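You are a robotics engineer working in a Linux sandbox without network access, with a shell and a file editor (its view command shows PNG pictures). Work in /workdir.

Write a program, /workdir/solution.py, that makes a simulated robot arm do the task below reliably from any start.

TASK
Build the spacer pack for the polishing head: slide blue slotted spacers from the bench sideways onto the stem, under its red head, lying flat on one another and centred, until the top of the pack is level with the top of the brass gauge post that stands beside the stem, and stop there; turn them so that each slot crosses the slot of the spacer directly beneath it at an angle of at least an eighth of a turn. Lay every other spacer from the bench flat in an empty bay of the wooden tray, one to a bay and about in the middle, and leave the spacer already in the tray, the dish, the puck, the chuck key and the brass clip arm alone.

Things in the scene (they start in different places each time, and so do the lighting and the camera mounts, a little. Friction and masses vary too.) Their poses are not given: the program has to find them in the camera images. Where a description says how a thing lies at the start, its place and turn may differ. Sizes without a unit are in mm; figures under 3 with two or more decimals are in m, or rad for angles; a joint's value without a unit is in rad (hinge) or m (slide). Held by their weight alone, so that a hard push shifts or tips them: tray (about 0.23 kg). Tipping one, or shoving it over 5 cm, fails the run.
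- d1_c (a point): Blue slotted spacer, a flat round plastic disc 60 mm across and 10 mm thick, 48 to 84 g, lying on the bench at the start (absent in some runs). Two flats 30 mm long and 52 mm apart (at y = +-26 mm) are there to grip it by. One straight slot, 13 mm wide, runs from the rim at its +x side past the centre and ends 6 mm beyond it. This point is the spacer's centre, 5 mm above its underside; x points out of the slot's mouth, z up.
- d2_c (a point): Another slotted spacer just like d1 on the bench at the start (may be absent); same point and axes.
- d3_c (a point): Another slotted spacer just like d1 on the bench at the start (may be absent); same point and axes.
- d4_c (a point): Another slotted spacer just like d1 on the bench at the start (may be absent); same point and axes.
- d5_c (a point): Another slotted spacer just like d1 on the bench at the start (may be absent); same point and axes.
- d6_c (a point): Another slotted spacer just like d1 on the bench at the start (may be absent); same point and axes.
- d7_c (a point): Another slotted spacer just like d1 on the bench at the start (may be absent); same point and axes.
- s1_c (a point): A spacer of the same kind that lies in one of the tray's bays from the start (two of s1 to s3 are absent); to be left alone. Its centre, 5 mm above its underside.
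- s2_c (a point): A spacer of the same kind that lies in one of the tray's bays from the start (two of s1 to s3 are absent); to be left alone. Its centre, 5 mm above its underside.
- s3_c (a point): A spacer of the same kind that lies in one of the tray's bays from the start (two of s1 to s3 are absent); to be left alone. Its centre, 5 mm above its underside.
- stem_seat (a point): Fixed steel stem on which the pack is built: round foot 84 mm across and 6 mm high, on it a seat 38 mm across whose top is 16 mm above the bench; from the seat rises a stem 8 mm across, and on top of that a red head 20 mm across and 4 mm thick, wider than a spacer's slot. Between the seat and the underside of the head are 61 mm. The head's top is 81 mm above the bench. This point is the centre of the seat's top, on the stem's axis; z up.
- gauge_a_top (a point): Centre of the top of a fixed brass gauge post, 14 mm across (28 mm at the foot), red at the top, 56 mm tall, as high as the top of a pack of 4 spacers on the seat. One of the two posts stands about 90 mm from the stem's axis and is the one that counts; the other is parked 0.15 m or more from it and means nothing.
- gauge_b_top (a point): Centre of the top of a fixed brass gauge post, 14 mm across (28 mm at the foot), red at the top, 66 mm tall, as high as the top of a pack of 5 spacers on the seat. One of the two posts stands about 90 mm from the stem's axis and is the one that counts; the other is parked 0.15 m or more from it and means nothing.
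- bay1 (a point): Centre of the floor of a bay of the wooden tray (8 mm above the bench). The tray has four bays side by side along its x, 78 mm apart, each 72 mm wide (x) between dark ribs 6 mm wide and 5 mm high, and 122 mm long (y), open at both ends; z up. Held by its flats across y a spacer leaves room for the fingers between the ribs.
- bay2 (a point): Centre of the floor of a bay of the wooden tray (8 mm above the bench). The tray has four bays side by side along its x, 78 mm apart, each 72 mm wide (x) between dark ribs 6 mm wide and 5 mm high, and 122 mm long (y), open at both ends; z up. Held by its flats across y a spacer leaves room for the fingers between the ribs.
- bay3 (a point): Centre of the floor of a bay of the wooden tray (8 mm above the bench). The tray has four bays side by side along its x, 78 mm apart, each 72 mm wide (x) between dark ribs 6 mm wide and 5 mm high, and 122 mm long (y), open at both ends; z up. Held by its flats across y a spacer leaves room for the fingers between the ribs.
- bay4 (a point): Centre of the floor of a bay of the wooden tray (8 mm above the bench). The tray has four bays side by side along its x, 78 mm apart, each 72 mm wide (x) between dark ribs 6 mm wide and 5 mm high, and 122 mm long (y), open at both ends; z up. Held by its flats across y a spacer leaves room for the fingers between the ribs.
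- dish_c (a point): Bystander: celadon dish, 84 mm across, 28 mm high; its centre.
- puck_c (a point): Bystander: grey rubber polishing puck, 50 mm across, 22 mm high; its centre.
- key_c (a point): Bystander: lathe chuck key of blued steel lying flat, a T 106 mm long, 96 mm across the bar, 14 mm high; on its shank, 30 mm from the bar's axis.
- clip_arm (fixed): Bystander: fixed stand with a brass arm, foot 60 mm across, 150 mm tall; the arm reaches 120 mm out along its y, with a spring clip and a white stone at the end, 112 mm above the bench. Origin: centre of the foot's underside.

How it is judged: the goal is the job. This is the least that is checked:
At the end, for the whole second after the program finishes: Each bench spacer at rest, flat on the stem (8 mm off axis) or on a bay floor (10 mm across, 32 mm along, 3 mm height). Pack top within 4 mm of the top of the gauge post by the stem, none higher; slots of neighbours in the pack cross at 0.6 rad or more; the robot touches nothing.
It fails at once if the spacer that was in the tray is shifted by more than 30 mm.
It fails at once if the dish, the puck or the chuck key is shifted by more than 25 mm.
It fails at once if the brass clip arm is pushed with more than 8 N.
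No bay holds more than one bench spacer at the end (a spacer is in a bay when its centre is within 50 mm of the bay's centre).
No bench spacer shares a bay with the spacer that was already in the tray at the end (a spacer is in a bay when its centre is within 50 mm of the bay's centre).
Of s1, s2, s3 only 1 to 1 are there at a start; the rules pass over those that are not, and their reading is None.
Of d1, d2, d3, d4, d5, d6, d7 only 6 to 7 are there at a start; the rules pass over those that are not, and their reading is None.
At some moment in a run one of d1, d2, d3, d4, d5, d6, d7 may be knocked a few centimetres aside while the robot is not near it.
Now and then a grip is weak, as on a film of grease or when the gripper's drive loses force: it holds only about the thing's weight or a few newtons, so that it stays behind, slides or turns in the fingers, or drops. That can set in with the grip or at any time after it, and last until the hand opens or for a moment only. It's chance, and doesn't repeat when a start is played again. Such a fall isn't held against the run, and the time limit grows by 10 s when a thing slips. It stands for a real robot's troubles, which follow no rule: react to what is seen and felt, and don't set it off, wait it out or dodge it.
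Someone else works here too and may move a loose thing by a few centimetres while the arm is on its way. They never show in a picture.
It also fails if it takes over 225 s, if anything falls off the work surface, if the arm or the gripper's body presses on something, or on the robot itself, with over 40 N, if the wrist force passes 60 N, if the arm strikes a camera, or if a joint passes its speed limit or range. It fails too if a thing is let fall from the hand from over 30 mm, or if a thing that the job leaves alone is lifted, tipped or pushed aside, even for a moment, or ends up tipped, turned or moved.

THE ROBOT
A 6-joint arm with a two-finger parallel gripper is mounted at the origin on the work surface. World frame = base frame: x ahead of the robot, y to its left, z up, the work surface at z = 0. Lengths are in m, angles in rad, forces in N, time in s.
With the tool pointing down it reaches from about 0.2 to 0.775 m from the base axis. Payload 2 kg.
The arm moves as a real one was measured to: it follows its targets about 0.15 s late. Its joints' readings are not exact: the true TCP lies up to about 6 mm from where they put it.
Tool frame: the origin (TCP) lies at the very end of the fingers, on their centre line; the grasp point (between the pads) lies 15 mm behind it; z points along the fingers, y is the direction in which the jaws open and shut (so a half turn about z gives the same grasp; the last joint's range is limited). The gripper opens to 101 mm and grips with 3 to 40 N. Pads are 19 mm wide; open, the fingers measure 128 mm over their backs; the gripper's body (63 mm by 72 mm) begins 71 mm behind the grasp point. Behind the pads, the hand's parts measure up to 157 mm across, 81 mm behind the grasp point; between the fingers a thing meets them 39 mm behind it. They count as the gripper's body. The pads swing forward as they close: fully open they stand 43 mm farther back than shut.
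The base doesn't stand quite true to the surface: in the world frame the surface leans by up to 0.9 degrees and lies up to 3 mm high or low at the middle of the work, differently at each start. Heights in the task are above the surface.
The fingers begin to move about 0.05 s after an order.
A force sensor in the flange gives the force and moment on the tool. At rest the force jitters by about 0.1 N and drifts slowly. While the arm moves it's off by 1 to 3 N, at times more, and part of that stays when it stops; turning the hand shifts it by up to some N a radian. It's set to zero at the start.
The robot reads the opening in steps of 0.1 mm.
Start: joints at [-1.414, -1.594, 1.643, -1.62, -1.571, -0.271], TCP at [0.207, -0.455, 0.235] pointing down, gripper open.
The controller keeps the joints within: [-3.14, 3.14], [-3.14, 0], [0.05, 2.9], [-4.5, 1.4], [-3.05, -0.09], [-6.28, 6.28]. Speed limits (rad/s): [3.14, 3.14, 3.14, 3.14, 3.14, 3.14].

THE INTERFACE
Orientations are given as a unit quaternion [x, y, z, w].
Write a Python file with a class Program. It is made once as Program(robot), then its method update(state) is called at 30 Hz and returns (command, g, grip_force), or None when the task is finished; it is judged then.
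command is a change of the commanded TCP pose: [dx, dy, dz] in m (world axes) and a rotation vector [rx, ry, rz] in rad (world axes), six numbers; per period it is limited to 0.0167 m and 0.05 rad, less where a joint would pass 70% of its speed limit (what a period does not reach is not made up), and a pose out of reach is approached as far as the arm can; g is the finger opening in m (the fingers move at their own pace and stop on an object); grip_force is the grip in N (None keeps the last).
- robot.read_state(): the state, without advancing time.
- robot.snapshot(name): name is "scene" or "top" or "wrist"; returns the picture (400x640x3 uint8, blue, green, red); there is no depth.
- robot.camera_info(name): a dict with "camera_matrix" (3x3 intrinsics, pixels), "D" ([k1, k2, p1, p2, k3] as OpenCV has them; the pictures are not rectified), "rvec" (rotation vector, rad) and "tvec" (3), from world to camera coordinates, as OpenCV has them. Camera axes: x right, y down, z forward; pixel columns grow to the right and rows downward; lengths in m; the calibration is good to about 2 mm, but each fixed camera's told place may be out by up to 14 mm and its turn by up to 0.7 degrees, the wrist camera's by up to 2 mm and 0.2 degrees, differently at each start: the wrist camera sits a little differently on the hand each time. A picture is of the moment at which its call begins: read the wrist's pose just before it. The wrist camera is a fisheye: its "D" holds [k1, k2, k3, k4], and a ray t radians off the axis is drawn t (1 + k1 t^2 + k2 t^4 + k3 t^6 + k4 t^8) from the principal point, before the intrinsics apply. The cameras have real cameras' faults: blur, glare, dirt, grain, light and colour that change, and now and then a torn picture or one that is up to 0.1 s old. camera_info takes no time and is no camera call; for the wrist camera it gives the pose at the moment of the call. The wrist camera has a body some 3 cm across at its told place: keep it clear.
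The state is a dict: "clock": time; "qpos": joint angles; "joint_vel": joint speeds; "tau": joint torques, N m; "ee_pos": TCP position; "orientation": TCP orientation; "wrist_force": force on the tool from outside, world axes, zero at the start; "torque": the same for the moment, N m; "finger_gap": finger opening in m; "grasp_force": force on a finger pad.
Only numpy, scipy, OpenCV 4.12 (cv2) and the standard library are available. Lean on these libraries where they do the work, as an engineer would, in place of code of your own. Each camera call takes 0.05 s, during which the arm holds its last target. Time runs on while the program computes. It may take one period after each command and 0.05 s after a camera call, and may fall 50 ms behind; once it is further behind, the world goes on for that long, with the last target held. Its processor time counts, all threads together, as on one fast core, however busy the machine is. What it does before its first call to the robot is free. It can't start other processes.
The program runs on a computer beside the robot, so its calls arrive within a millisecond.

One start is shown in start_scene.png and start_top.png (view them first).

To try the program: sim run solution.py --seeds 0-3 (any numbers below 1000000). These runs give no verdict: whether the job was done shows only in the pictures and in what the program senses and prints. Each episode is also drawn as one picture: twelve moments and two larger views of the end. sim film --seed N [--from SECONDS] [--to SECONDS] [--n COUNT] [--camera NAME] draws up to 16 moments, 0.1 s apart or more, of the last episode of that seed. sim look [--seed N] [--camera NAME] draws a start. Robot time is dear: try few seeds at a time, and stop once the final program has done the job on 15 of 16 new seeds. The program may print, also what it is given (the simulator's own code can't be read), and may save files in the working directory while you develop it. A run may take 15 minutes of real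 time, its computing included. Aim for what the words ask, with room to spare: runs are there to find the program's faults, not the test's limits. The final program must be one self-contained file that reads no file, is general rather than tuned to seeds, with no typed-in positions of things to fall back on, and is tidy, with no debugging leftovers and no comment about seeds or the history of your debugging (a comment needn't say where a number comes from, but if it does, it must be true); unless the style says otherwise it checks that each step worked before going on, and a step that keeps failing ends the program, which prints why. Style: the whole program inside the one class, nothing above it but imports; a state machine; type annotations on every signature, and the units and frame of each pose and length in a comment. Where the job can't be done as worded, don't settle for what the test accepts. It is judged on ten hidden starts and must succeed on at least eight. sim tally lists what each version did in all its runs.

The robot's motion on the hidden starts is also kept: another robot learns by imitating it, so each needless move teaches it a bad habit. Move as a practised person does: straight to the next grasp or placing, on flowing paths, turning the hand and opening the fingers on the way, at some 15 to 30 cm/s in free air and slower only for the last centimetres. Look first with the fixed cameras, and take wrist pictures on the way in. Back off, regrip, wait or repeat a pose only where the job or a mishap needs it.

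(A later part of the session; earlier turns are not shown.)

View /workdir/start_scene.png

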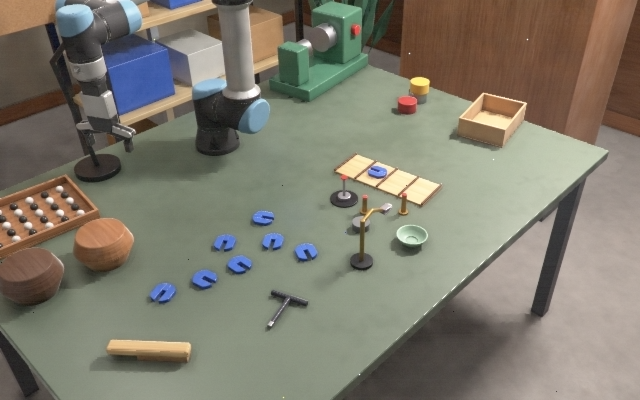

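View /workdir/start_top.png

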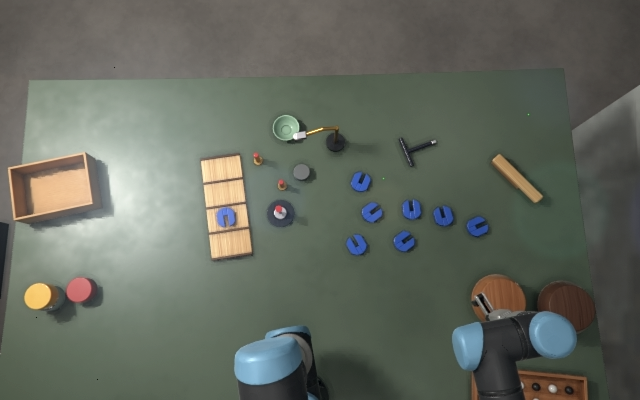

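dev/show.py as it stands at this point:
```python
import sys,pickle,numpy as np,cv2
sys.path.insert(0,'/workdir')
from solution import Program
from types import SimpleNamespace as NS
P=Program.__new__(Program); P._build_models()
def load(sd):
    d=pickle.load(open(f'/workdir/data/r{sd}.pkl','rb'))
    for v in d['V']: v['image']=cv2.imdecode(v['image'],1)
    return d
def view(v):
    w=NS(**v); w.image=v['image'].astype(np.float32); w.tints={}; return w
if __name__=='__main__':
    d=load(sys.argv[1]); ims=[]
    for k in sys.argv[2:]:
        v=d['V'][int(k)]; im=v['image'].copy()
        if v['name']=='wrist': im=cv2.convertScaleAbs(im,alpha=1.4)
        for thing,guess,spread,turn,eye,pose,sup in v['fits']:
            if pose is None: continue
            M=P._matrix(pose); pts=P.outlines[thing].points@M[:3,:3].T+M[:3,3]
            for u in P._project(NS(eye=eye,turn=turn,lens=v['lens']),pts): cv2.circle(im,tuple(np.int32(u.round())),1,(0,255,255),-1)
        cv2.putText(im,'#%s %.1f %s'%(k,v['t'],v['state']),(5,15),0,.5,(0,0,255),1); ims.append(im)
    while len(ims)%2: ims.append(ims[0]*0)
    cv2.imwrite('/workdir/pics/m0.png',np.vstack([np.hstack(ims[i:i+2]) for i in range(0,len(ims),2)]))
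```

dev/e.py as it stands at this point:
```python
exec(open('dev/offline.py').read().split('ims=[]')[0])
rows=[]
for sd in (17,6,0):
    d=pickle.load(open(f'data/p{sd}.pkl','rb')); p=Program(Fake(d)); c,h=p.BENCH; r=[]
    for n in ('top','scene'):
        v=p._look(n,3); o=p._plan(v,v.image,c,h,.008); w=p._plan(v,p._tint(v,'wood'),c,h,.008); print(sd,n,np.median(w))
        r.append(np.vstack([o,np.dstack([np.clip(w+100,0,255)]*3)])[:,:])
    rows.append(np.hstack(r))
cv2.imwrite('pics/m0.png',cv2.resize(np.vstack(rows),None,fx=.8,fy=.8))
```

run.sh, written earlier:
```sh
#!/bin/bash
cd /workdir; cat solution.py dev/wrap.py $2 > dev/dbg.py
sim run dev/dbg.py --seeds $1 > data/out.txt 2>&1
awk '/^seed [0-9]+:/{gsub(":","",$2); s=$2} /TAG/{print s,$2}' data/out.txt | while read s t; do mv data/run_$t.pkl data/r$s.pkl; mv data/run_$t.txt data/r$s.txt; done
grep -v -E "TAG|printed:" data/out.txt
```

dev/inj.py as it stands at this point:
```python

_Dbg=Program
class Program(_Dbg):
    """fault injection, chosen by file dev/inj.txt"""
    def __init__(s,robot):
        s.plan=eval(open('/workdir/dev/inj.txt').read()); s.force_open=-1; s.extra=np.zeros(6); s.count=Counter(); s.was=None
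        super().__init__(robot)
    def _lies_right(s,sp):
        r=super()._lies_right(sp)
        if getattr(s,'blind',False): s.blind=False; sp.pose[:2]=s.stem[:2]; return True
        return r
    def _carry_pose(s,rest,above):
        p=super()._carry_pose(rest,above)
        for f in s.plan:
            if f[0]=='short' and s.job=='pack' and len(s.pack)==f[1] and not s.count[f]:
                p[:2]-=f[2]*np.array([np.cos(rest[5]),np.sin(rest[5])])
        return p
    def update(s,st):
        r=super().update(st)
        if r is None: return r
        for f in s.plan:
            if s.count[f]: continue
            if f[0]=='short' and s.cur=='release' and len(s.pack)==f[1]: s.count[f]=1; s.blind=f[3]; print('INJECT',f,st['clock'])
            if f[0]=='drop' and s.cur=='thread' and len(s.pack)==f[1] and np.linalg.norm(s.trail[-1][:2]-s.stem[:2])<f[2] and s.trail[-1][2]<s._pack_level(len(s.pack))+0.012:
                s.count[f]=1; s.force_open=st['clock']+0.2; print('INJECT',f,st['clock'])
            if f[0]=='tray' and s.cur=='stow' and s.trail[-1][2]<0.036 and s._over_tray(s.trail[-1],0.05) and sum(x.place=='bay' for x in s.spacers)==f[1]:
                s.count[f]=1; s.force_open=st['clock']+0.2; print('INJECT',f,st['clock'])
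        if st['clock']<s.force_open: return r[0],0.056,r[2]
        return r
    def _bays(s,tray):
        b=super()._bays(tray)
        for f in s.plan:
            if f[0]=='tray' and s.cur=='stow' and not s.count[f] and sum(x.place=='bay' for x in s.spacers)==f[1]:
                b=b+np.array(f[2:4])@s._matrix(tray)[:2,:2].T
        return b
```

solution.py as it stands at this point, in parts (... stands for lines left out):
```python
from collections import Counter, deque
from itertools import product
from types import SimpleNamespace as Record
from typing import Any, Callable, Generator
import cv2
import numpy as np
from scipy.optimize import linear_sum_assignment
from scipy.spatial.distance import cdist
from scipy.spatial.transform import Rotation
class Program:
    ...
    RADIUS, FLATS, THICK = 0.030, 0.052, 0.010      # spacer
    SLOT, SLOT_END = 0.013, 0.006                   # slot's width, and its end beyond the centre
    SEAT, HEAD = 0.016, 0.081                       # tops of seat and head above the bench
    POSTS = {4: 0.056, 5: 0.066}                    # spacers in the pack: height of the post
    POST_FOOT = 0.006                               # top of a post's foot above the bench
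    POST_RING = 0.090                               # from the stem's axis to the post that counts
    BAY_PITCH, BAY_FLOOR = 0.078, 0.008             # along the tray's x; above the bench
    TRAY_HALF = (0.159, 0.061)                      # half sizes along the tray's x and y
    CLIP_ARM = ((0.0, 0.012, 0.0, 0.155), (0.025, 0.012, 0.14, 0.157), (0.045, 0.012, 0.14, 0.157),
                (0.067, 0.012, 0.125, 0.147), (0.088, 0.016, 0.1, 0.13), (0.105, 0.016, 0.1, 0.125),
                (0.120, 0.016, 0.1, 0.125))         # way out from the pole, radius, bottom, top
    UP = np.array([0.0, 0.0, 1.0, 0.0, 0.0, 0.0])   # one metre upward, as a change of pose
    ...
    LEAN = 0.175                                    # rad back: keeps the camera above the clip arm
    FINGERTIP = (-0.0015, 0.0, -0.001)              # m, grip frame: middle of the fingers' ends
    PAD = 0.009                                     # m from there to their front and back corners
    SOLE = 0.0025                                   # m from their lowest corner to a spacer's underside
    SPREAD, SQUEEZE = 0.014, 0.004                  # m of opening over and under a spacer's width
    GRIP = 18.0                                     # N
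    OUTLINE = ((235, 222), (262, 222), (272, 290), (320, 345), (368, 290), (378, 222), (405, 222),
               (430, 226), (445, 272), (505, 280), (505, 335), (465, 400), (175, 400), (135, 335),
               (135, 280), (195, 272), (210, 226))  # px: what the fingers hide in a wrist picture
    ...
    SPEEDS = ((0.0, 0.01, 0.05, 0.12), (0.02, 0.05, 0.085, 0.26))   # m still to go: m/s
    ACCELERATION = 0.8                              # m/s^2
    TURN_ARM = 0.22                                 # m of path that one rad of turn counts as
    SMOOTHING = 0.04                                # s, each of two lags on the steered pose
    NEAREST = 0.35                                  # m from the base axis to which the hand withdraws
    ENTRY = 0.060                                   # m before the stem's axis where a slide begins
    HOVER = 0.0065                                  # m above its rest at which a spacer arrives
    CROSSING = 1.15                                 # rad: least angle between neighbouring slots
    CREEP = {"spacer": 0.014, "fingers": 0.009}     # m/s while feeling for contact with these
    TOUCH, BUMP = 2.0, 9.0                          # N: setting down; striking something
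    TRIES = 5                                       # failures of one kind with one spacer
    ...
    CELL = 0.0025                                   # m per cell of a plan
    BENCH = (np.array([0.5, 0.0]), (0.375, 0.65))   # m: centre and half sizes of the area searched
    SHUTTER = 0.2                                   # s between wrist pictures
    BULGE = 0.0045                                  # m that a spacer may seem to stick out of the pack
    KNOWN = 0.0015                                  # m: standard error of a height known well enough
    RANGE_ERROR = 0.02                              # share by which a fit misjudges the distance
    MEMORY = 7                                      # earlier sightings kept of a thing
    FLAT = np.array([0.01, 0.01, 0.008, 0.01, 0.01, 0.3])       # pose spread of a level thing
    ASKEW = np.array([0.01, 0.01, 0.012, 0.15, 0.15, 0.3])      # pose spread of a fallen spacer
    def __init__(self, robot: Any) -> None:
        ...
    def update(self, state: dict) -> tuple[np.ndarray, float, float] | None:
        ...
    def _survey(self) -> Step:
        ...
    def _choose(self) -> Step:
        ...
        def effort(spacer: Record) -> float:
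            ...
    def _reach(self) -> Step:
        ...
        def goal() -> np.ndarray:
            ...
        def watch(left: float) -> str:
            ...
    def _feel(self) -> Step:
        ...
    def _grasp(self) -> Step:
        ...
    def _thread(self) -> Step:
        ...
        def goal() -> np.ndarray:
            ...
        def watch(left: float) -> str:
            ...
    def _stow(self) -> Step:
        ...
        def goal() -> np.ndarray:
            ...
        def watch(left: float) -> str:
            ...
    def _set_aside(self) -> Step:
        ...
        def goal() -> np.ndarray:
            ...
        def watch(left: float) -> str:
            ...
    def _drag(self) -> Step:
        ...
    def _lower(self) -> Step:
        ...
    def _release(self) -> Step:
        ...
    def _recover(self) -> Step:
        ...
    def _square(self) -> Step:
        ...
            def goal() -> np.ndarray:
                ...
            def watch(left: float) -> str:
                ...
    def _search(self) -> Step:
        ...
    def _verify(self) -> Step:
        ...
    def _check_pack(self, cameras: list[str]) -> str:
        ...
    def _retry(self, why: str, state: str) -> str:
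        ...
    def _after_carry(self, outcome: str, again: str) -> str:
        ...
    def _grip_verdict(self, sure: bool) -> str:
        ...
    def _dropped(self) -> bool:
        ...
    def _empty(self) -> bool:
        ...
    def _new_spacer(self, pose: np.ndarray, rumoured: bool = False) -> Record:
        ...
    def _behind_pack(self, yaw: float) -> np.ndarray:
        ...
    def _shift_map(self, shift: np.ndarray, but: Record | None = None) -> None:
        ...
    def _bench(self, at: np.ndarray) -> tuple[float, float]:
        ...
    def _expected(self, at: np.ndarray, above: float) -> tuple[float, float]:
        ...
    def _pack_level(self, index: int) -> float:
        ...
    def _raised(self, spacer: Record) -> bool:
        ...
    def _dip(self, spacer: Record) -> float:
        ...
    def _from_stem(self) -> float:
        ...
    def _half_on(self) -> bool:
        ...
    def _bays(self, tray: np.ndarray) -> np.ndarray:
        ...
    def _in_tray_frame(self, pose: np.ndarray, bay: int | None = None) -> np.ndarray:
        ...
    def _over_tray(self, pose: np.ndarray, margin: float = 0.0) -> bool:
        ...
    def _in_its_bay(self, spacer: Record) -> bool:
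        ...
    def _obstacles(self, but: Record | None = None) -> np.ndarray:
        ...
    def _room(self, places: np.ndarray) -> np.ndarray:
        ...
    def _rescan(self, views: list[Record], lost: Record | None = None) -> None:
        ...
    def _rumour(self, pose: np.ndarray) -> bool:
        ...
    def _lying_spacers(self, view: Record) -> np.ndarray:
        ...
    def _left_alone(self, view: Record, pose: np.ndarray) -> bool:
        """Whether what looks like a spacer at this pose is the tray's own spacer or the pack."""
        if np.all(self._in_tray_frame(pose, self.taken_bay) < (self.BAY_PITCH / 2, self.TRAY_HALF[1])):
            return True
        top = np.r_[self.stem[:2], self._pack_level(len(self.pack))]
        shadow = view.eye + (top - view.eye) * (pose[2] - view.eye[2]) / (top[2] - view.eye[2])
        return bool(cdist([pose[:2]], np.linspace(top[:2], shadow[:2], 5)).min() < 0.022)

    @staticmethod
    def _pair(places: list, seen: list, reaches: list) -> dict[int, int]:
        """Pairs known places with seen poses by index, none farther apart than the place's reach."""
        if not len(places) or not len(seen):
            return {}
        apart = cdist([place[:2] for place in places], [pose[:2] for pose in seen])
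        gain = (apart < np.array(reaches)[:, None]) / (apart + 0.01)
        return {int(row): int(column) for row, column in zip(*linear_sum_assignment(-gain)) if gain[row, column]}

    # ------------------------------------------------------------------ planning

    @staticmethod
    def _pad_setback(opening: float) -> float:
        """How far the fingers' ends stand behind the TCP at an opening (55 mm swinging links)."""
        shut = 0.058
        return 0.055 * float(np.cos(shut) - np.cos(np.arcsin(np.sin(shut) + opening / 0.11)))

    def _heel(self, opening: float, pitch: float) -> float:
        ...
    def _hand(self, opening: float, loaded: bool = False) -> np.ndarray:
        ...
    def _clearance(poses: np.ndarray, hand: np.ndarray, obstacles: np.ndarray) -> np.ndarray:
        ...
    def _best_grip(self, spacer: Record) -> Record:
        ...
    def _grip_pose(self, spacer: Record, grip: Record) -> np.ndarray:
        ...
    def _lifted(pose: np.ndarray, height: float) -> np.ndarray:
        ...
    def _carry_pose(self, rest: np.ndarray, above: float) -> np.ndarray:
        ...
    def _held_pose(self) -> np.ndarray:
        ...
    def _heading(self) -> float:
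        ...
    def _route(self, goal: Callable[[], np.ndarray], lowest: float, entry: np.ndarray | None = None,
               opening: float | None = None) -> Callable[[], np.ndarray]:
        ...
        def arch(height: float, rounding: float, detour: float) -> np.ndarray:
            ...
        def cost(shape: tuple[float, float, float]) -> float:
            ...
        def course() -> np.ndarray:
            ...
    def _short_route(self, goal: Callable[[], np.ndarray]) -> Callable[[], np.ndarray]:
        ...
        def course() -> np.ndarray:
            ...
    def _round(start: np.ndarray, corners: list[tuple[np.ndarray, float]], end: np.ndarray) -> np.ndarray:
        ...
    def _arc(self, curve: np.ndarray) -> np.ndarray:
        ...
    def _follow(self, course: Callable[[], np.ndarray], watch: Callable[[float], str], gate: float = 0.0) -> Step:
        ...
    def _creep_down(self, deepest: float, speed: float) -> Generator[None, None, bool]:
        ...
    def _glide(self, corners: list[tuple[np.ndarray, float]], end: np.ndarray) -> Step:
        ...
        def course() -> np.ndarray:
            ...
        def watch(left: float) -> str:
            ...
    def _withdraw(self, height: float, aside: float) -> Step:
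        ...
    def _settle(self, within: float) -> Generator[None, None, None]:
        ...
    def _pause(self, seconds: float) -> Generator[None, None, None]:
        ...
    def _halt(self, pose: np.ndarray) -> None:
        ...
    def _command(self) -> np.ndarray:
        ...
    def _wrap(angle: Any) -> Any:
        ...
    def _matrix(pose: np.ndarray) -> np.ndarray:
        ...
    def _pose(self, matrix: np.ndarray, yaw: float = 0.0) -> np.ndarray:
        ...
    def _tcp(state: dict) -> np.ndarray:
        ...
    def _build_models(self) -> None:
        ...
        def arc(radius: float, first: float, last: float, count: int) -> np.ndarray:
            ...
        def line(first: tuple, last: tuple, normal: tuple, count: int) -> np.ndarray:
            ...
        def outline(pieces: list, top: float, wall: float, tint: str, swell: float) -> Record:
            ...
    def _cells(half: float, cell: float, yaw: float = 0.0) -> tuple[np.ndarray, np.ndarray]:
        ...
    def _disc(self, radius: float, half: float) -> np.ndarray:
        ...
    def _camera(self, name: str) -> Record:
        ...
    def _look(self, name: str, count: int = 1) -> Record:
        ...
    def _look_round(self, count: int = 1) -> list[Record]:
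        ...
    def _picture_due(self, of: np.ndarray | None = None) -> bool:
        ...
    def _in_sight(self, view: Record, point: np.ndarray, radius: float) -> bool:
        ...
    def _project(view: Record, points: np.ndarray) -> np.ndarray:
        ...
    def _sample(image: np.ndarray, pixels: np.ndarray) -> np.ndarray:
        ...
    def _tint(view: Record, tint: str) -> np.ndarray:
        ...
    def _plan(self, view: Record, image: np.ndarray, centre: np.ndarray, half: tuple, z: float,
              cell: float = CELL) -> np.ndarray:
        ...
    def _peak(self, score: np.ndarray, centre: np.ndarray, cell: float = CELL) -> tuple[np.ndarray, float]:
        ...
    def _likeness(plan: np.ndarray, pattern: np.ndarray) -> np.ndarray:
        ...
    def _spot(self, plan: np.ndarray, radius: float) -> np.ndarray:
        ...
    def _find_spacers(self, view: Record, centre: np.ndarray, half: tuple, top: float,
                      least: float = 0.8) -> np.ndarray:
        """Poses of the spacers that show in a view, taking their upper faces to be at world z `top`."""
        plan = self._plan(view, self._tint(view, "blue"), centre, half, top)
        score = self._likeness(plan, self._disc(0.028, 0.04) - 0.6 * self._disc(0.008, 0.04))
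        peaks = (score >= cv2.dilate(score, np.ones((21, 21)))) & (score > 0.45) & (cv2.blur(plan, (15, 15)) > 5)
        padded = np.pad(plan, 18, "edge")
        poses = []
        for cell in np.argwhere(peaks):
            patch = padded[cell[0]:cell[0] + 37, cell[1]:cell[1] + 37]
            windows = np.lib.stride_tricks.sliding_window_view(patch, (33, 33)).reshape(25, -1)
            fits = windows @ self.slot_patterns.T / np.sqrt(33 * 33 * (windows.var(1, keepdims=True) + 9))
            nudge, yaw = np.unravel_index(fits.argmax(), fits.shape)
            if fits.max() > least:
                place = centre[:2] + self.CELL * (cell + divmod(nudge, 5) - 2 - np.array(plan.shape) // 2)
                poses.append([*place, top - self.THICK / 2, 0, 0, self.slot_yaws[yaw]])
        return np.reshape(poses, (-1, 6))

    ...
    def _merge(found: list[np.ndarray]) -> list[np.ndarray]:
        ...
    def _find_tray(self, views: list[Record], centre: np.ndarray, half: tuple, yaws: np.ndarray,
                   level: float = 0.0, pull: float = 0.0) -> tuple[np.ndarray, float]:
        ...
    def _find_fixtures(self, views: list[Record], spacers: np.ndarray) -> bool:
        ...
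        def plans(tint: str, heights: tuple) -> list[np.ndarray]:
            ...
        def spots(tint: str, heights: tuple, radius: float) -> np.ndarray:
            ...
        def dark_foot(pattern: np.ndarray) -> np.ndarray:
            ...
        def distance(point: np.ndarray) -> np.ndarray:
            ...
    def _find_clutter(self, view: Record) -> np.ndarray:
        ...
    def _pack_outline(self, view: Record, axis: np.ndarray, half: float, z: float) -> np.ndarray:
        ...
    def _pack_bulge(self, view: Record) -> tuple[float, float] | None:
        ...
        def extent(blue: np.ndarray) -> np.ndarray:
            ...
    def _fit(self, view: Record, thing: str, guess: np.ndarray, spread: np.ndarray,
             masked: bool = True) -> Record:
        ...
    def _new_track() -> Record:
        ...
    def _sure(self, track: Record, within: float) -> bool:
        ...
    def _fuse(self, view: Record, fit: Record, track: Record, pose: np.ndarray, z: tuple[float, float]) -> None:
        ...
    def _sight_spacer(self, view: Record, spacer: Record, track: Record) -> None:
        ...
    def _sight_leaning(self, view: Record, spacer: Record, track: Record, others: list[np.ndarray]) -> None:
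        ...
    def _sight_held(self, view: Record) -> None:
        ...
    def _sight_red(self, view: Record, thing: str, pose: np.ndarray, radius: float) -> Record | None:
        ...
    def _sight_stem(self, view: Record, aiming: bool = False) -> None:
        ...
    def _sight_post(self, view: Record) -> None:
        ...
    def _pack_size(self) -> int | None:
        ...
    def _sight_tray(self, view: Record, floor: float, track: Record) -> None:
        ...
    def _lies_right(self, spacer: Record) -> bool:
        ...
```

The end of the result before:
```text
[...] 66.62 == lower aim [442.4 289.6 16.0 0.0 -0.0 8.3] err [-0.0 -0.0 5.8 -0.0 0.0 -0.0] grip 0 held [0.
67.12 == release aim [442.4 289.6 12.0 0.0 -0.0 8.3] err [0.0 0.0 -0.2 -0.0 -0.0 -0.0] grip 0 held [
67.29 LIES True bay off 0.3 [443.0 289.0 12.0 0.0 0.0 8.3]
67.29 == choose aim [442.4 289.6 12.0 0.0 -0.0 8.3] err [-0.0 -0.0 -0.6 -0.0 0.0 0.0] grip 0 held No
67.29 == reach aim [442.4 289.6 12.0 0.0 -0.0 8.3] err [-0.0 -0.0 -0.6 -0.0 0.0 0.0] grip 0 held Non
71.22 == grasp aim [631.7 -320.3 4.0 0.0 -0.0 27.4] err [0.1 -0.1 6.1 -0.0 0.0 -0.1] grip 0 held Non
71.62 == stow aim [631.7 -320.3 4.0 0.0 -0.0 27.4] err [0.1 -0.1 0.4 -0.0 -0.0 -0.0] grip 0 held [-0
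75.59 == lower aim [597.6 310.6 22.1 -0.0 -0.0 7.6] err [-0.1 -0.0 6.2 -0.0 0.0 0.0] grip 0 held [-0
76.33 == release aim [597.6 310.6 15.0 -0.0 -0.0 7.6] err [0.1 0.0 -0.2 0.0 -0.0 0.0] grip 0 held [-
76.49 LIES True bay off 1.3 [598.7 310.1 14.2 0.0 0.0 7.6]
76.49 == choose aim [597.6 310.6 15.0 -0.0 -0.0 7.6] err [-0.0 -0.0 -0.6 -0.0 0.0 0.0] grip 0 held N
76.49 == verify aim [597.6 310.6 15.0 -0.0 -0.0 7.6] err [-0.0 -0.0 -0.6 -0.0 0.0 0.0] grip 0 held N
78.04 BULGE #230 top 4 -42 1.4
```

```bash
cd /workdir && cat > dev/fx.py <<'EOF'
import sys; sys.path.insert(0,'/workdir/dev')
from show import *
d=load(sys.argv[1]); ims=[]
for k,v in enumerate(d['V']):
    if v['name']!='wrist' and float(sys.argv[2])<=v['t']<=float(sys.argv[3]):
        w=view(v); ps=P._find_spacers(w,*P.BENCH,0.01); print(k,v['name'],(ps[:,:2]*1e3).round().tolist(),np.degrees(ps[:,5]).round())
        im=P._plan(w,v['image'],d['stem'],(0.2,0.2),0.01,0.001)
        for p in ps: cv2.circle(im,tuple(np.int32((p[1::-1]-d['stem'][1::-1])*1e3+200)),33,(0,255,255),1)
        ims.append(im)
cv2.imwrite('pics/m0.png',np.hstack(ims[:4]))
EOF
python3 dev/fx.py 3 15.3 15.7
```

View /workdir/pics/m0.png

```text
44 top [[465.0, -398.0], [515.0, 315.0], [548.0, -235.0], [633.0, -320.0]] [  10. -170.  -25.   25.]
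45 scene [[470.0, -395.0], [502.0, 315.0], [548.0, -235.0], [595.0, -62.0], [630.0, -315.0]] [  10. -175.  -25.   15.   30.]
```

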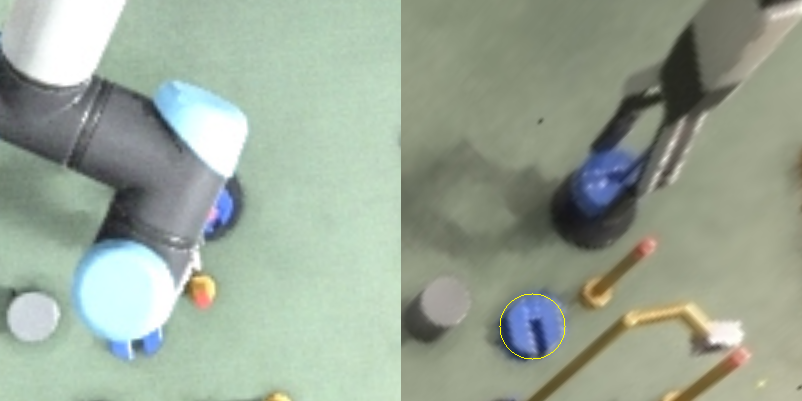

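```bash
cd /workdir && cat > dev/hue.py <<'EOF'
import sys; sys.path.insert(0,'/workdir/dev')
from show import *
rows=[]
for sd in [0,2,3,4,5,110,113,137]:
    d=load(sd)
    for k,v in enumerate(d['V']):
        if v['name']=='wrist': continue
        w=view(v); hi=P._find_spacers(w,*P.BENCH,0.01,0.8)
        for p in P._find_spacers(w,*P.BENCH,0.01,0.65):
            patch=P._plan(w,w.image,p,(0.02,0.02),0.01).reshape(-1,3)
            t=patch@[1,-.35,-.65]; b,g,r=patch[t>=np.median(t)].mean(0)
            sure=len(hi) and np.linalg.norm(hi[:,:2]-p[:2],axis=1).min()<.005
            rows.append(((g-r)/(b-r),sd,k,v['name'],sure,b,g,r,P._plan(w,v['image'],p,(0.05,0.05),0.01,0.001)))
rows.sort(key=lambda r:-r[0])
print(len(rows)); print(np.histogram([r[0] for r in rows if r[4]],np.arange(0,1.05,.05))[0]); print(np.histogram([r[0] for r in rows if not r[4]],np.arange(0,1.05,.05))[0])
sel=rows[:240:2]; ims=[]
for r in sel:
    im=r[-1].copy(); cv2.putText(im,'%.2f%s %d'%(r[0],'*' if r[4] else '',r[1]),(2,12),0,.4,(0,0,255),1); ims.append(im)
cv2.imwrite('pics/m0.png',np.vstack([np.hstack(ims[i:i+12]) for i in range(0,120,12)]))
EOF
python3 dev/hue.py
```

View /workdir/pics/m0.png

```text
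1245
[  9   1  15  29 175 333 184  77  34   5   6   0   0   0   0   0   0   0
   0   0]
[ 1  2  5 13 43 68 15 16  0 10  1 29 43 48 35 25  2  1  4  1]
```

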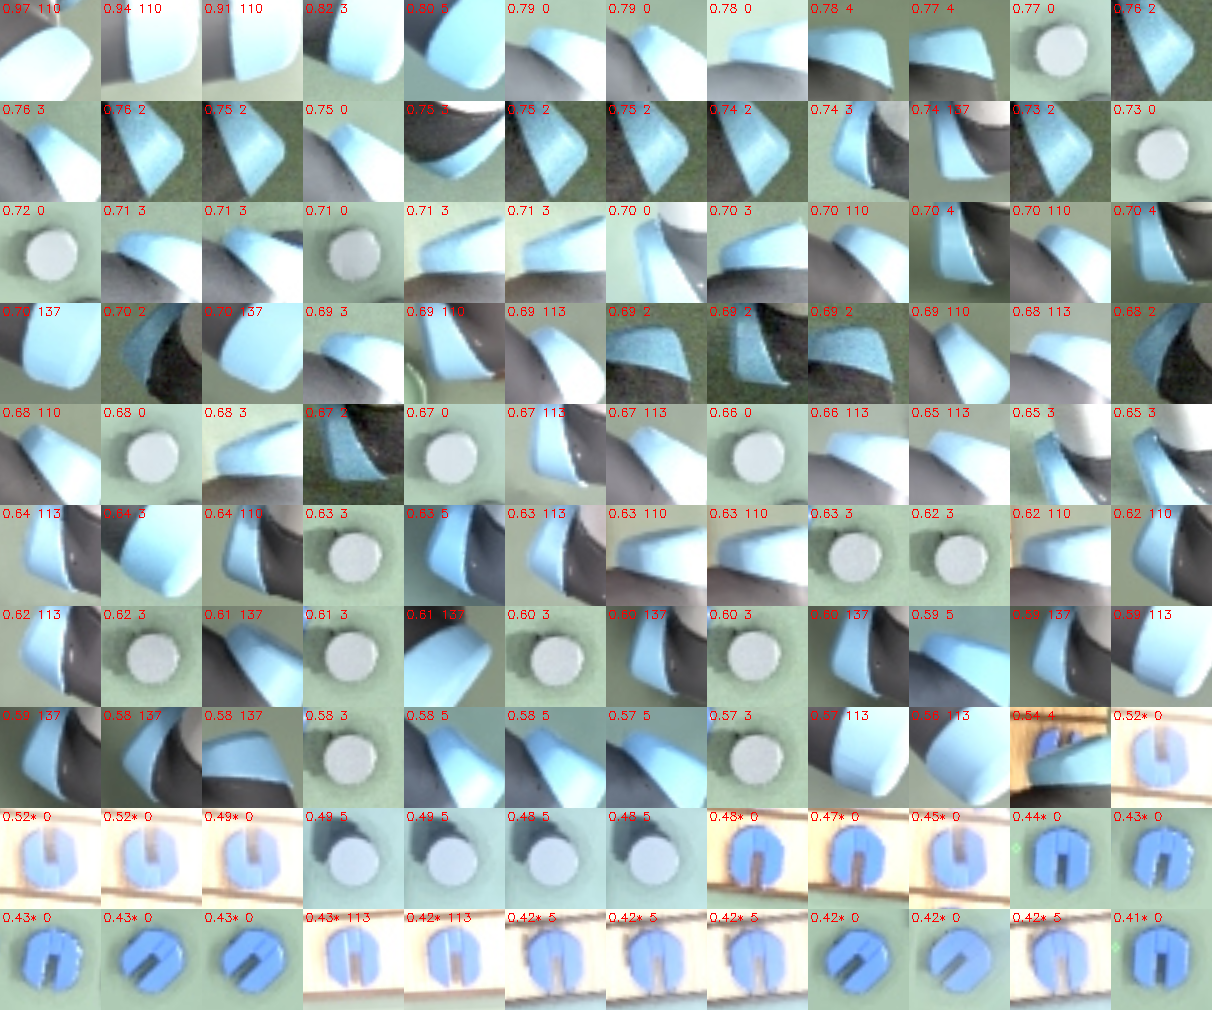

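```bash
cd /workdir && cat > /tmp/e.py <<'EOF'
exec(open('dev/ed.py').read())
rep('''            if fits.max() > least:
                place = centre[:2] + self.CELL * (cell + divmod(nudge, 5) - 2 - np.array(plan.shape) // 2)
                poses.append''','''            place = centre[:2] + self.CELL * (cell + divmod(nudge, 5) - 2 - np.array(plan.shape) // 2)
            if fits.max() > least + 0.09 or (fits.max() > least and not self._arm_coloured(view, place, top)):
                poses.append''')
rep('''    @staticmethod
    def _merge(''','''    def _arm_coloured(self, view: Record, place: np.ndarray, z: float) -> bool:
        """Whether a fixed camera shows the greenish blue of the arm's joint caps about [x, y] at world z."""
        colours = self._plan(view, view.image, place, (0.02, 0.02), z).reshape(-1, 3)
        lead = colours[:, 0] - colours[:, 2]
        blue, green, red = colours[lead >= np.median(lead)].mean(0)
        return view.name != "wrist" and green - red > 0.52 * (blue - red)

    @staticmethod
    def _merge(''')
save()
s=open('dev/inj.py').read()
s=s.replace("""            if f[0]=='tray' and s.cur=='stow' and s.trail""","""            if f[0]=='let' and s.cur=='lower' and len(s.pack)==f[1]: s.count[f]=1; s.force_open=st['clock']+0.5; print('INJECT',f,st['clock'])
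            if f[0]=='tray' and s.cur=='stow' and s.trail""").replace("f[0]=='short' and s.job","f[0] in('short','let') and s.job").replace("s._over_tray(s.trail[-1],0.05)","np.linalg.norm(s.trail[-1][:2]-s.rest[:2])<0.004")
open('dev/inj.py','w').write(s)
EOF
python3 /tmp/e.py
echo "[('let',1,0.036),('let',2,0.031),('let',3,0.028),('tray',0,0.0,0.068),('tray',1,0.036,0.0)]" > dev/inj.txt; dev/run.sh 4 dev/inj.py; grep -E "==|RETRY|LIES|BULGE" data/r4.txt | grep -v choose | cut -c1-100
```

```text
seed 4: ran (114.32 s, 0.71 s of it while the program computed)
  peaks (forces smoothed over 0.04 s; joint_speed as a share of its limit): {'wrist_N': 20.55, 'joint_speed': 0.44}
    INJECT ('let', 1, 0.036) 16.8417
    17.6 s: a spacer did not come to lie right
    18.0 s: the spacer has moved
    21.5 s: a spacer leans
    INJECT ('let', 2, 0.031) 33.6083
    34.4 s: a spacer did not come to lie right
    a spacer lies 0.018 m from where it was
    34.8 s: the spacer has moved
    38.5 s: a spacer leans
    INJECT ('let', 3, 0.028) 50.4083
    51.2 s: a spacer did not come to lie right
    a spacer lies 0.046 m from where it was
    55.5 s: a spacer leans
    INJECT ('tray', 0, 0.0, 0.068) 68.5917
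    69.4 s: a spacer did not come to lie right
    a spacer lies 0.053 m from where it was
    INJECT ('tray', 1, 0.036, 0.0) 85.4083
    85.9 s: a spacer did not come to lie right
    90.1 s: a spacer leans
    103.2 s: a spacer slipped out of the fingers
    done: 4 on the stem, 3 in the tray
    post [56.4 56.7 56.3 56.1 55.9 55.  55.8 55.6 56.4 57.  56.8 56.5 56.9 56.3 56.7] 4
    soundings [1. 0. 1. 0. 0. 0. 0. 0.] res [ 0.1  0.  -0.1  0.   0.1  0.  -0.4 -0. ] pack yaw [-29.  37. 106.  40.] off [2.  1.5 2.6 0.6]
seed 4 drawn, picture: /workdir/pics/film_48_4.png
1 run
0.03 == reach aim [208.1 -456.4 244.0 -0.0 10.0 -65.5] err [0.0 -0.0 0.0 -0.0 -0.0 -0.0] grip None h
3.29 == feel aim [358.7 -295.9 9.6 0.0 -0.0 -28.2] err [-0.1 0.0 5.4 0.0 0.0 -0.0] grip 0 held None 
3.96 == grasp aim [358.7 -295.9 13.1 0.0 -0.0 -28.2] err [0.0 -0.1 -7.6 -0.0 -0.0 -0.0] grip 0 held 
4.42 == thread aim [358.7 -295.9 13.1 0.0 -0.0 -28.2] err [0.2 -0.2 0.2 -0.0 -0.0 -0.0] grip 0 held 
8.38 == lower aim [420.7 179.3 35.6 -0.0 -0.0 -28.5] err [-4.9 2.6 -0.1 -0.0 0.0 -0.0] grip 0 held [
9.14 == release aim [420.7 179.3 27.9 -0.0 -0.0 -28.5] err [0.0 0.0 -0.2 0.0 -0.0 -0.0] grip 0 held 
9.31 LIES True pack off 0.3 [422.1 177.9 27.4 0.0 0.0 -28.5]
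9.31 == reach aim [420.7 179.3 27.9 -0.0 -0.0 -28.5] err [-0.0 -0.0 -0.5 -0.0 0.0 0.0] grip 0 held N
12.07 == feel aim [547.7 -93.5 11.9 0.0 -0.0 -28.4] err [0.1 -0.0 6.4 0.0 -0.0 -0.0] grip 0 held Non
13.21 == grasp aim [547.7 -93.5 11.2 0.0 -0.0 -28.4] err [0.1 -0.0 -7.6 -0.0 -0.0 -0.0] grip 0 held 
13.21 BULGE #33 top 1 -29 2.8
13.72 == thread aim [547.7 -93.5 11.2 0.0 -0.0 -28.4] err [0.2 -0.1 0.2 0.0 -0.0 0.0] grip 0 held [-
16.84 == lower aim [393.7 156.5 44.0 0.0 -0.0 40.0] err [-4.7 -4.0 -0.0 0.0 0.0 0.0] grip 0 held [0.
17.48 == release aim [393.7 156.5 35.1 0.0 -0.0 40.0] err [0.0 -0.0 2.8 -0.0 -0.0 -0.0] grip 0 held 
17.64 LIES False pack off 36.0 [394.6 156.3 37.2 0.0 0.0 40.0]
17.64 RETRY a spacer did not come to lie right recover
17.64 == recover aim [393.7 156.5 35.1 0.0 -0.0 40.0] err [-0.0 -0.0 0.9 0.0 0.0 -0.0] grip 0 held N
18.04 == reach aim [393.7 156.5 35.1 0.0 -0.0 40.0] err [-0.0 -0.0 0.0 0.0 -0.0 -0.0] grip 0 held No
18.04 RETRY the spacer has moved reach
18.04 == reach aim [393.7 156.5 35.1 0.0 -0.0 40.0] err [-0.0 -0.0 0.0 0.0 -0.0 -0.0] grip 0 held No
19.62 == feel aim [382.2 147.8 14.2 0.0 -0.0 37.9] err [-0.0 -0.0 1.6 -0.0 0.0 0.0] grip 0 held None
20.99 == grasp aim [382.2 147.8 11.4 0.0 -0.0 37.9] err [0.0 -0.0 -7.6 -0.0 -0.0 -0.0] grip 0 held N
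21.46 RETRY a spacer leans drag
21.46 == drag aim [382.2 147.8 11.4 0.0 -0.0 37.9] err [0.1 -0.0 0.0 -0.0 -0.0 0.0] grip 0 held [-0.
22.69 == recover aim [350.3 116.0 11.9 0.0 0.0 37.9] err [0.1 0.1 0.4 0.0 0.0 -0.0] grip 0 held [-0.
23.09 == reach aim [350.3 116.0 11.9 0.0 0.0 37.9] err [-0.0 0.0 -0.0 0.0 0.0 -0.0] grip 0 held None
23.52 == grasp aim [351.2 116.6 11.9 0.0 -0.0 38.5] err [-0.9 -0.6 0.0 0.0 0.0 -0.6] grip 0 held Non
23.76 == thread aim [351.2 116.6 11.9 0.0 -0.0 38.5] err [0.1 -0.1 0.2 -0.0 -0.0 -0.1] grip 0 held [
25.76 == lower aim [421.8 180.2 44.0 -0.0 -0.0 37.4] err [-4.4 -3.3 -0.1 0.0 0.0 0.0] grip 0 held [0
26.43 == release aim [421.8 180.2 37.7 -0.0 -0.0 37.4] err [0.0 0.0 -0.2 -0.0 -0.0 0.0] grip 0 held 
26.59 LIES True pack off 1.2 [423.6 180.6 37.2 0.0 0.0 37.4]
26.59 == reach aim [421.8 180.2 37.7 -0.0 -0.0 37.4] err [-0.0 -0.0 -0.5 0.0 0.0 -0.0] grip 0 held N
29.69 == grasp aim [645.3 -125.6 10.7 0.0 -0.0 49.6] err [-0.0 -0.0 5.6 -0.0 -0.0 -0.1] grip 0 held 
29.69 BULGE #78 top 2 -29 1.5
30.11 == thread aim [645.3 -125.6 10.7 0.0 -0.0 49.6] err [0.2 -0.1 0.4 -0.0 -0.0 -0.0] grip 0 held 
33.61 == lower aim [426.7 150.2 54.1 -0.0 -0.0 103.3] err [1.3 -5.7 -0.0 0.0 -0.0 0.0] grip 0 held [
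34.24 == release aim [426.7 150.2 45.3 -0.0 -0.0 103.3] err [-0.0 -0.0 2.8 0.0 -0.0 0.0] grip 0 held
34.41 LIES False pack off 31.0 [427.2 150.8 47.2 0.0 0.0 103.3]
34.41 RETRY a spacer did not come to lie right recover
34.41 == recover aim [426.7 150.2 45.3 -0.0 -0.0 103.3] err [-0.0 -0.0 0.9 0.0 -0.0 -0.0] grip 0 hel
34.81 == reach aim [426.7 150.2 45.3 -0.0 -0.0 103.3] err [-0.0 -0.0 0.0 -0.0 -0.0 0.0] grip 0 held 
34.81 RETRY the spacer has moved reach
34.81 == reach aim [426.7 150.2 45.3 -0.0 -0.0 103.3] err [-0.0 -0.0 0.0 -0.0 -0.0 0.0] grip 2 held 
36.69 == feel aim [435.5 128.7 13.5 0.0 -0.0 105.7] err [-0.0 -0.0 1.7 0.0 -0.0 0.0] grip 0 held Non
38.02 == grasp aim [435.5 128.7 10.9 0.0 -0.0 105.7] err [0.0 -0.0 -7.6 -0.0 -0.0 -0.0] grip 0 held 
38.49 RETRY a spacer leans drag
38.49 == drag aim [435.5 128.7 10.9 0.0 -0.0 105.7] err [0.1 -0.0 0.0 -0.0 0.0 0.0] grip 0 held [0.1
39.73 == recover aim [447.1 85.2 11.4 0.0 0.0 105.7] err [-0.1 0.2 0.4 0.0 -0.0 -0.0] grip 0 held [0
40.12 == reach aim [447.1 85.2 11.4 0.0 0.0 105.7] err [0.0 -0.0 0.0 -0.0 -0.0 -0.0] grip 0 held Non
40.56 == grasp aim [447.5 86.1 11.4 0.0 -0.0 106.3] err [-0.4 -0.9 0.0 -0.0 -0.0 -0.6] grip 0 held N
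40.79 == thread aim [447.5 86.1 11.4 0.0 -0.0 106.3] err [0.1 -0.2 0.2 -0.0 0.0 -0.1] grip 0 held [0
42.83 == lower aim [419.4 180.7 54.0 -0.0 0.0 106.4] err [1.6 -5.6 -0.0 0.0 -0.0 0.0] grip 0 held [0
43.49 == release aim [419.4 180.7 47.8 -0.0 0.0 106.4] err [0.1 0.0 -0.2 -0.0 0.0 -0.0] grip 0 held 
43.66 LIES True pack off 0.5 [420.3 181.5 47.3 0.0 0.0 106.4]
43.66 == reach aim [419.4 180.7 47.8 -0.0 0.0 106.4] err [-0.0 -0.0 -0.5 -0.0 0.0 -0.0] grip 0 held 
46.67 == grasp aim [445.6 -221.0 12.2 0.0 -0.0 63.1] err [-0.0 0.0 5.3 0.0 -0.0 -0.0] grip 0 held No
46.67 BULGE #121 top 3 -29 1.0
47.09 == thread aim [445.6 -221.0 12.2 0.0 -0.0 63.1] err [0.1 -0.1 0.3 -0.0 0.0 -0.0] grip 0 held [
50.41 == lower aim [399.1 162.8 64.1 -0.0 0.0 37.7] err [-4.7 -3.6 -0.0 0.0 0.0 0.0] grip 0 held [0.
51.04 == release aim [399.1 162.8 55.2 -0.0 0.0 37.7] err [-0.0 0.0 2.8 0.0 -0.0 0.0] grip 0 held [0
51.21 LIES False pack off 28.0 [399.8 162.5 57.3 0.0 0.0 37.7]
51.21 RETRY a spacer did not come to lie right recover
51.21 == recover aim [399.1 162.8 55.2 -0.0 0.0 37.7] err [-0.0 -0.0 0.9 0.0 0.0 -0.0] grip 0 held N
51.61 == reach aim [399.1 162.8 55.2 -0.0 0.0 37.7] err [-0.0 -0.0 0.0 0.0 0.0 -0.0] grip 0 held Non
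53.67 == feel aim [368.5 137.5 14.0 0.0 -0.0 47.8] err [-0.0 0.0 1.6 0.0 -0.0 0.0] grip 0 held None 
55.01 == grasp aim [368.5 137.5 11.4 0.0 -0.0 47.8] err [0.0 0.0 -7.6 -0.0 -0.0 0.0] grip 0 held Non
55.48 RETRY a spacer leans drag
55.48 == drag aim [368.5 137.5 11.4 0.0 -0.0 47.8] err [0.1 -0.1 -0.0 -0.0 -0.0 -0.0] grip 0 held [0
56.51 == recover aim [338.5 137.5 11.9 0.0 0.0 47.8] err [0.1 -0.0 0.4 0.0 0.0 -0.0] grip 0 held [0.
56.91 == reach aim [338.5 137.5 11.9 0.0 0.0 47.8] err [-0.0 -0.0 -0.0 0.0 -0.0 -0.0] grip 0 held No
57.38 == grasp aim [339.2 137.4 11.9 0.0 -0.0 47.1] err [-0.6 0.1 0.0 -0.0 0.0 0.7] grip 0 held None
57.61 == thread aim [339.2 137.4 11.9 0.0 -0.0 47.1] err [0.2 0.0 0.2 -0.0 -0.0 0.1] grip 0 held [-0
59.92 == lower aim [421.9 180.3 64.0 -0.0 -0.0 40.2] err [-4.5 -3.8 -0.0 0.0 0.0 0.0] grip 0 held [0
60.59 == release aim [421.9 180.3 57.7 -0.0 -0.0 40.2] err [0.1 0.0 -0.2 -0.0 -0.0 -0.0] grip 0 held
60.76 LIES True pack off 0.6 [422.9 180.2 57.2 0.0 0.0 40.2]
60.76 == reach aim [421.9 180.3 57.7 -0.0 -0.0 40.2] err [-0.0 0.0 -0.5 0.0 0.0 0.0] grip 0 held Non
64.19 == grasp aim [665.4 -225.1 10.9 0.0 -0.0 8.2] err [-0.0 0.0 6.2 0.0 0.0 0.0] grip 0 held None 
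64.59 == stow aim [665.4 -225.1 10.9 0.0 -0.0 8.2] err [0.2 -0.1 0.4 -0.0 -0.0 -0.0] grip 0 held [-0
68.69 == lower aim [572.7 361.8 25.7 -0.0 -0.0 -2.2] err [2.5 67.3 5.4 0.0 0.0 0.0] grip 0 held [0.8
69.22 == release aim [572.7 361.8 26.2 -0.0 -0.0 -2.2] err [0.4 0.6 0.4 0.0 -0.1 -0.0] grip 0 held [
69.39 LIES False bay off 0.7 [573.9 361.7 17.7 0.0 0.0 -2.2]
69.39 RETRY a spacer did not come to lie right recover
69.39 == recover aim [572.7 361.8 26.2 -0.0 -0.0 -2.2] err [0.0 0.0 0.0 0.0 -0.0 -0.0] grip 0 held N
69.79 == reach aim [572.7 361.8 26.2 -0.0 -0.0 -2.2] err [-0.0 -0.0 -0.0 -0.0 0.0 -0.0] grip 0 held 
72.22 == feel aim [575.5 409.4 18.1 0.0 0.0 3.4] err [-0.0 -0.0 1.8 -0.0 -0.0 -0.0] grip 0 held None
73.29 == grasp aim [575.5 409.4 18.0 0.0 0.0 3.4] err [0.1 0.0 -7.6 0.0 -0.0 -0.0] grip 0 held None 
73.76 == stow aim [575.5 409.4 18.0 0.0 0.0 3.4] err [0.1 0.1 0.2 0.0 -0.0 0.0] grip 0 held [-0.1 -0
75.47 == lower aim [572.7 351.1 26.2 0.0 -0.0 -5.0] err [-0.1 -0.0 5.9 -0.0 0.0 0.0] grip 0 held [-0
76.24 == release aim [572.7 351.1 18.5 0.0 -0.0 -5.0] err [0.0 0.0 -0.2 0.0 -0.0 0.0] grip 0 held [-
76.41 LIES True bay off 0.3 [572.8 350.6 17.9 0.0 0.0 -5.0]
76.41 == reach aim [572.7 351.1 18.5 0.0 -0.0 -5.0] err [-0.0 -0.0 -0.5 -0.0 0.0 -0.0] grip 0 held N
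80.64 == grasp aim [525.2 -348.2 12.0 0.0 -0.0 36.6] err [-0.1 0.0 5.5 0.0 -0.0 -0.1] grip 0 held No
81.04 == stow aim [525.2 -348.2 12.0 0.0 -0.0 36.6] err [0.1 -0.1 0.3 -0.0 -0.0 -0.0] grip 0 held [-
85.51 == lower aim [491.1 357.2 26.0 -0.0 -0.0 -5.0] err [35.2 -3.2 5.0 -0.0 0.0 -0.0] grip 0 held [
85.74 == release aim [491.1 357.2 22.8 -0.0 -0.0 -5.0] err [6.3 -0.4 2.9 -0.0 0.0 0.0] grip 0 held [
85.91 LIES False bay off 33.9 [525.3 353.4 18.1 0.0 0.0 -5.0]
85.91 RETRY a spacer did not come to lie right recover
85.91 == recover aim [491.1 357.2 22.8 -0.0 -0.0 -5.0] err [0.9 -0.0 1.0 0.0 -0.0 0.0] grip 0 held N
86.31 == reach aim [491.1 357.2 22.8 -0.0 -0.0 -5.0] err [-0.0 -0.0 0.0 -0.0 0.0 -0.0] grip 0 held N
88.41 == feel aim [525.3 353.2 22.9 0.0 -0.0 -5.1] err [-0.0 0.0 1.7 -0.0 -0.0 -0.0] grip 0 held Non
89.61 == grasp aim [525.3 353.2 21.6 0.0 -0.0 -5.1] err [0.1 0.0 -7.6 0.0 -0.0 -0.0] grip 0 held Non
90.08 RETRY a spacer leans drag
90.08 == drag aim [525.3 353.2 21.6 0.0 -0.0 -5.1] err [0.1 0.1 0.1 0.0 -0.0 0.0] grip 0 held [-0.1 
93.58 == recover aim [525.4 473.2 13.8 0.0 -0.0 -5.1] err [0.0 0.0 -0.3 0.0 0.0 0.0] grip 0 held [-0
94.01 == reach aim [525.4 473.2 13.8 0.0 -0.0 -5.1] err [-0.0 -0.0 -0.0 0.0 -0.0 0.0] grip 0 held No
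94.54 == grasp aim [526.3 471.9 9.9 0.0 -0.0 -5.4] err [-0.5 0.8 3.2 0.0 -0.0 0.2] grip 0 held None 
94.91 == stow aim [526.3 471.9 9.9 0.0 -0.0 -5.4] err [0.1 0.1 0.4 0.0 -0.0 0.0] grip 0 held [-0.1 -
96.88 == lower aim [490.4 359.2 26.3 0.0 -0.0 -5.0] err [-0.1 -0.0 5.7 -0.0 0.0 0.0] grip 0 held [0.
97.64 == release aim [490.4 359.2 18.6 0.0 -0.0 -5.0] err [0.0 -0.0 -0.2 -0.0 -0.0 -0.0] grip 0 held
97.81 LIES True bay off 0.3 [491.0 358.6 18.4 0.0 0.0 -5.0]
97.81 == reach aim [490.4 359.2 18.6 0.0 -0.0 -5.0] err [-0.0 -0.0 -0.5 -0.0 0.0 -0.0] grip 0 held N
102.51 == grasp aim [468.9 -456.9 12.6 0.0 -0.0 45.3] err [-0.0 -0.0 5.5 0.0 -0.0 0.0] grip 0 held N
102.91 == stow aim [468.9 -456.9 12.6 0.0 -0.0 45.3] err [0.1 -0.1 0.3 -0.0 0.0 -0.0] grip 0 held [0
103.24 RETRY a spacer slipped out of the fingers recover
103.24 == recover aim [467.7 -452.7 60.9 -0.0 0.0 45.0] err [1.0 -3.9 -35.7 0.1 -0.0 0.2] grip 0 hel
103.64 == reach aim [467.7 -452.7 60.9 -0.0 0.0 45.0] err [0.1 -0.2 -0.6 -0.0 0.0 0.0] grip 0 held N
104.71 == grasp aim [469.2 -456.9 12.6 0.0 -0.0 45.3] err [-0.1 0.0 6.0 0.0 -0.0 -0.0] grip 0 held N
105.11 == stow aim [469.2 -456.9 12.6 0.0 -0.0 45.3] err [0.1 -0.2 0.4 -0.0 0.0 -0.0] grip 0 held [0
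109.97 == lower aim [334.2 371.4 27.3 -0.0 0.0 -5.0] err [-0.0 -0.0 6.1 -0.0 0.0 0.0] grip 0 held [0
110.71 == release aim [334.2 371.4 20.0 -0.0 0.0 -5.0] err [0.0 0.0 -0.2 0.0 -0.0 0.0] grip 0 held [
110.88 LIES True bay off 0.3 [334.6 370.9 19.3 0.0 0.0 -5.0]
110.88 == verify aim [334.2 371.4 20.0 -0.0 0.0 -5.0] err [-0.0 -0.0 -0.5 -0.0 0.0 -0.0] grip 0 held
112.39 BULGE #266 top 4 -29 0.7
```

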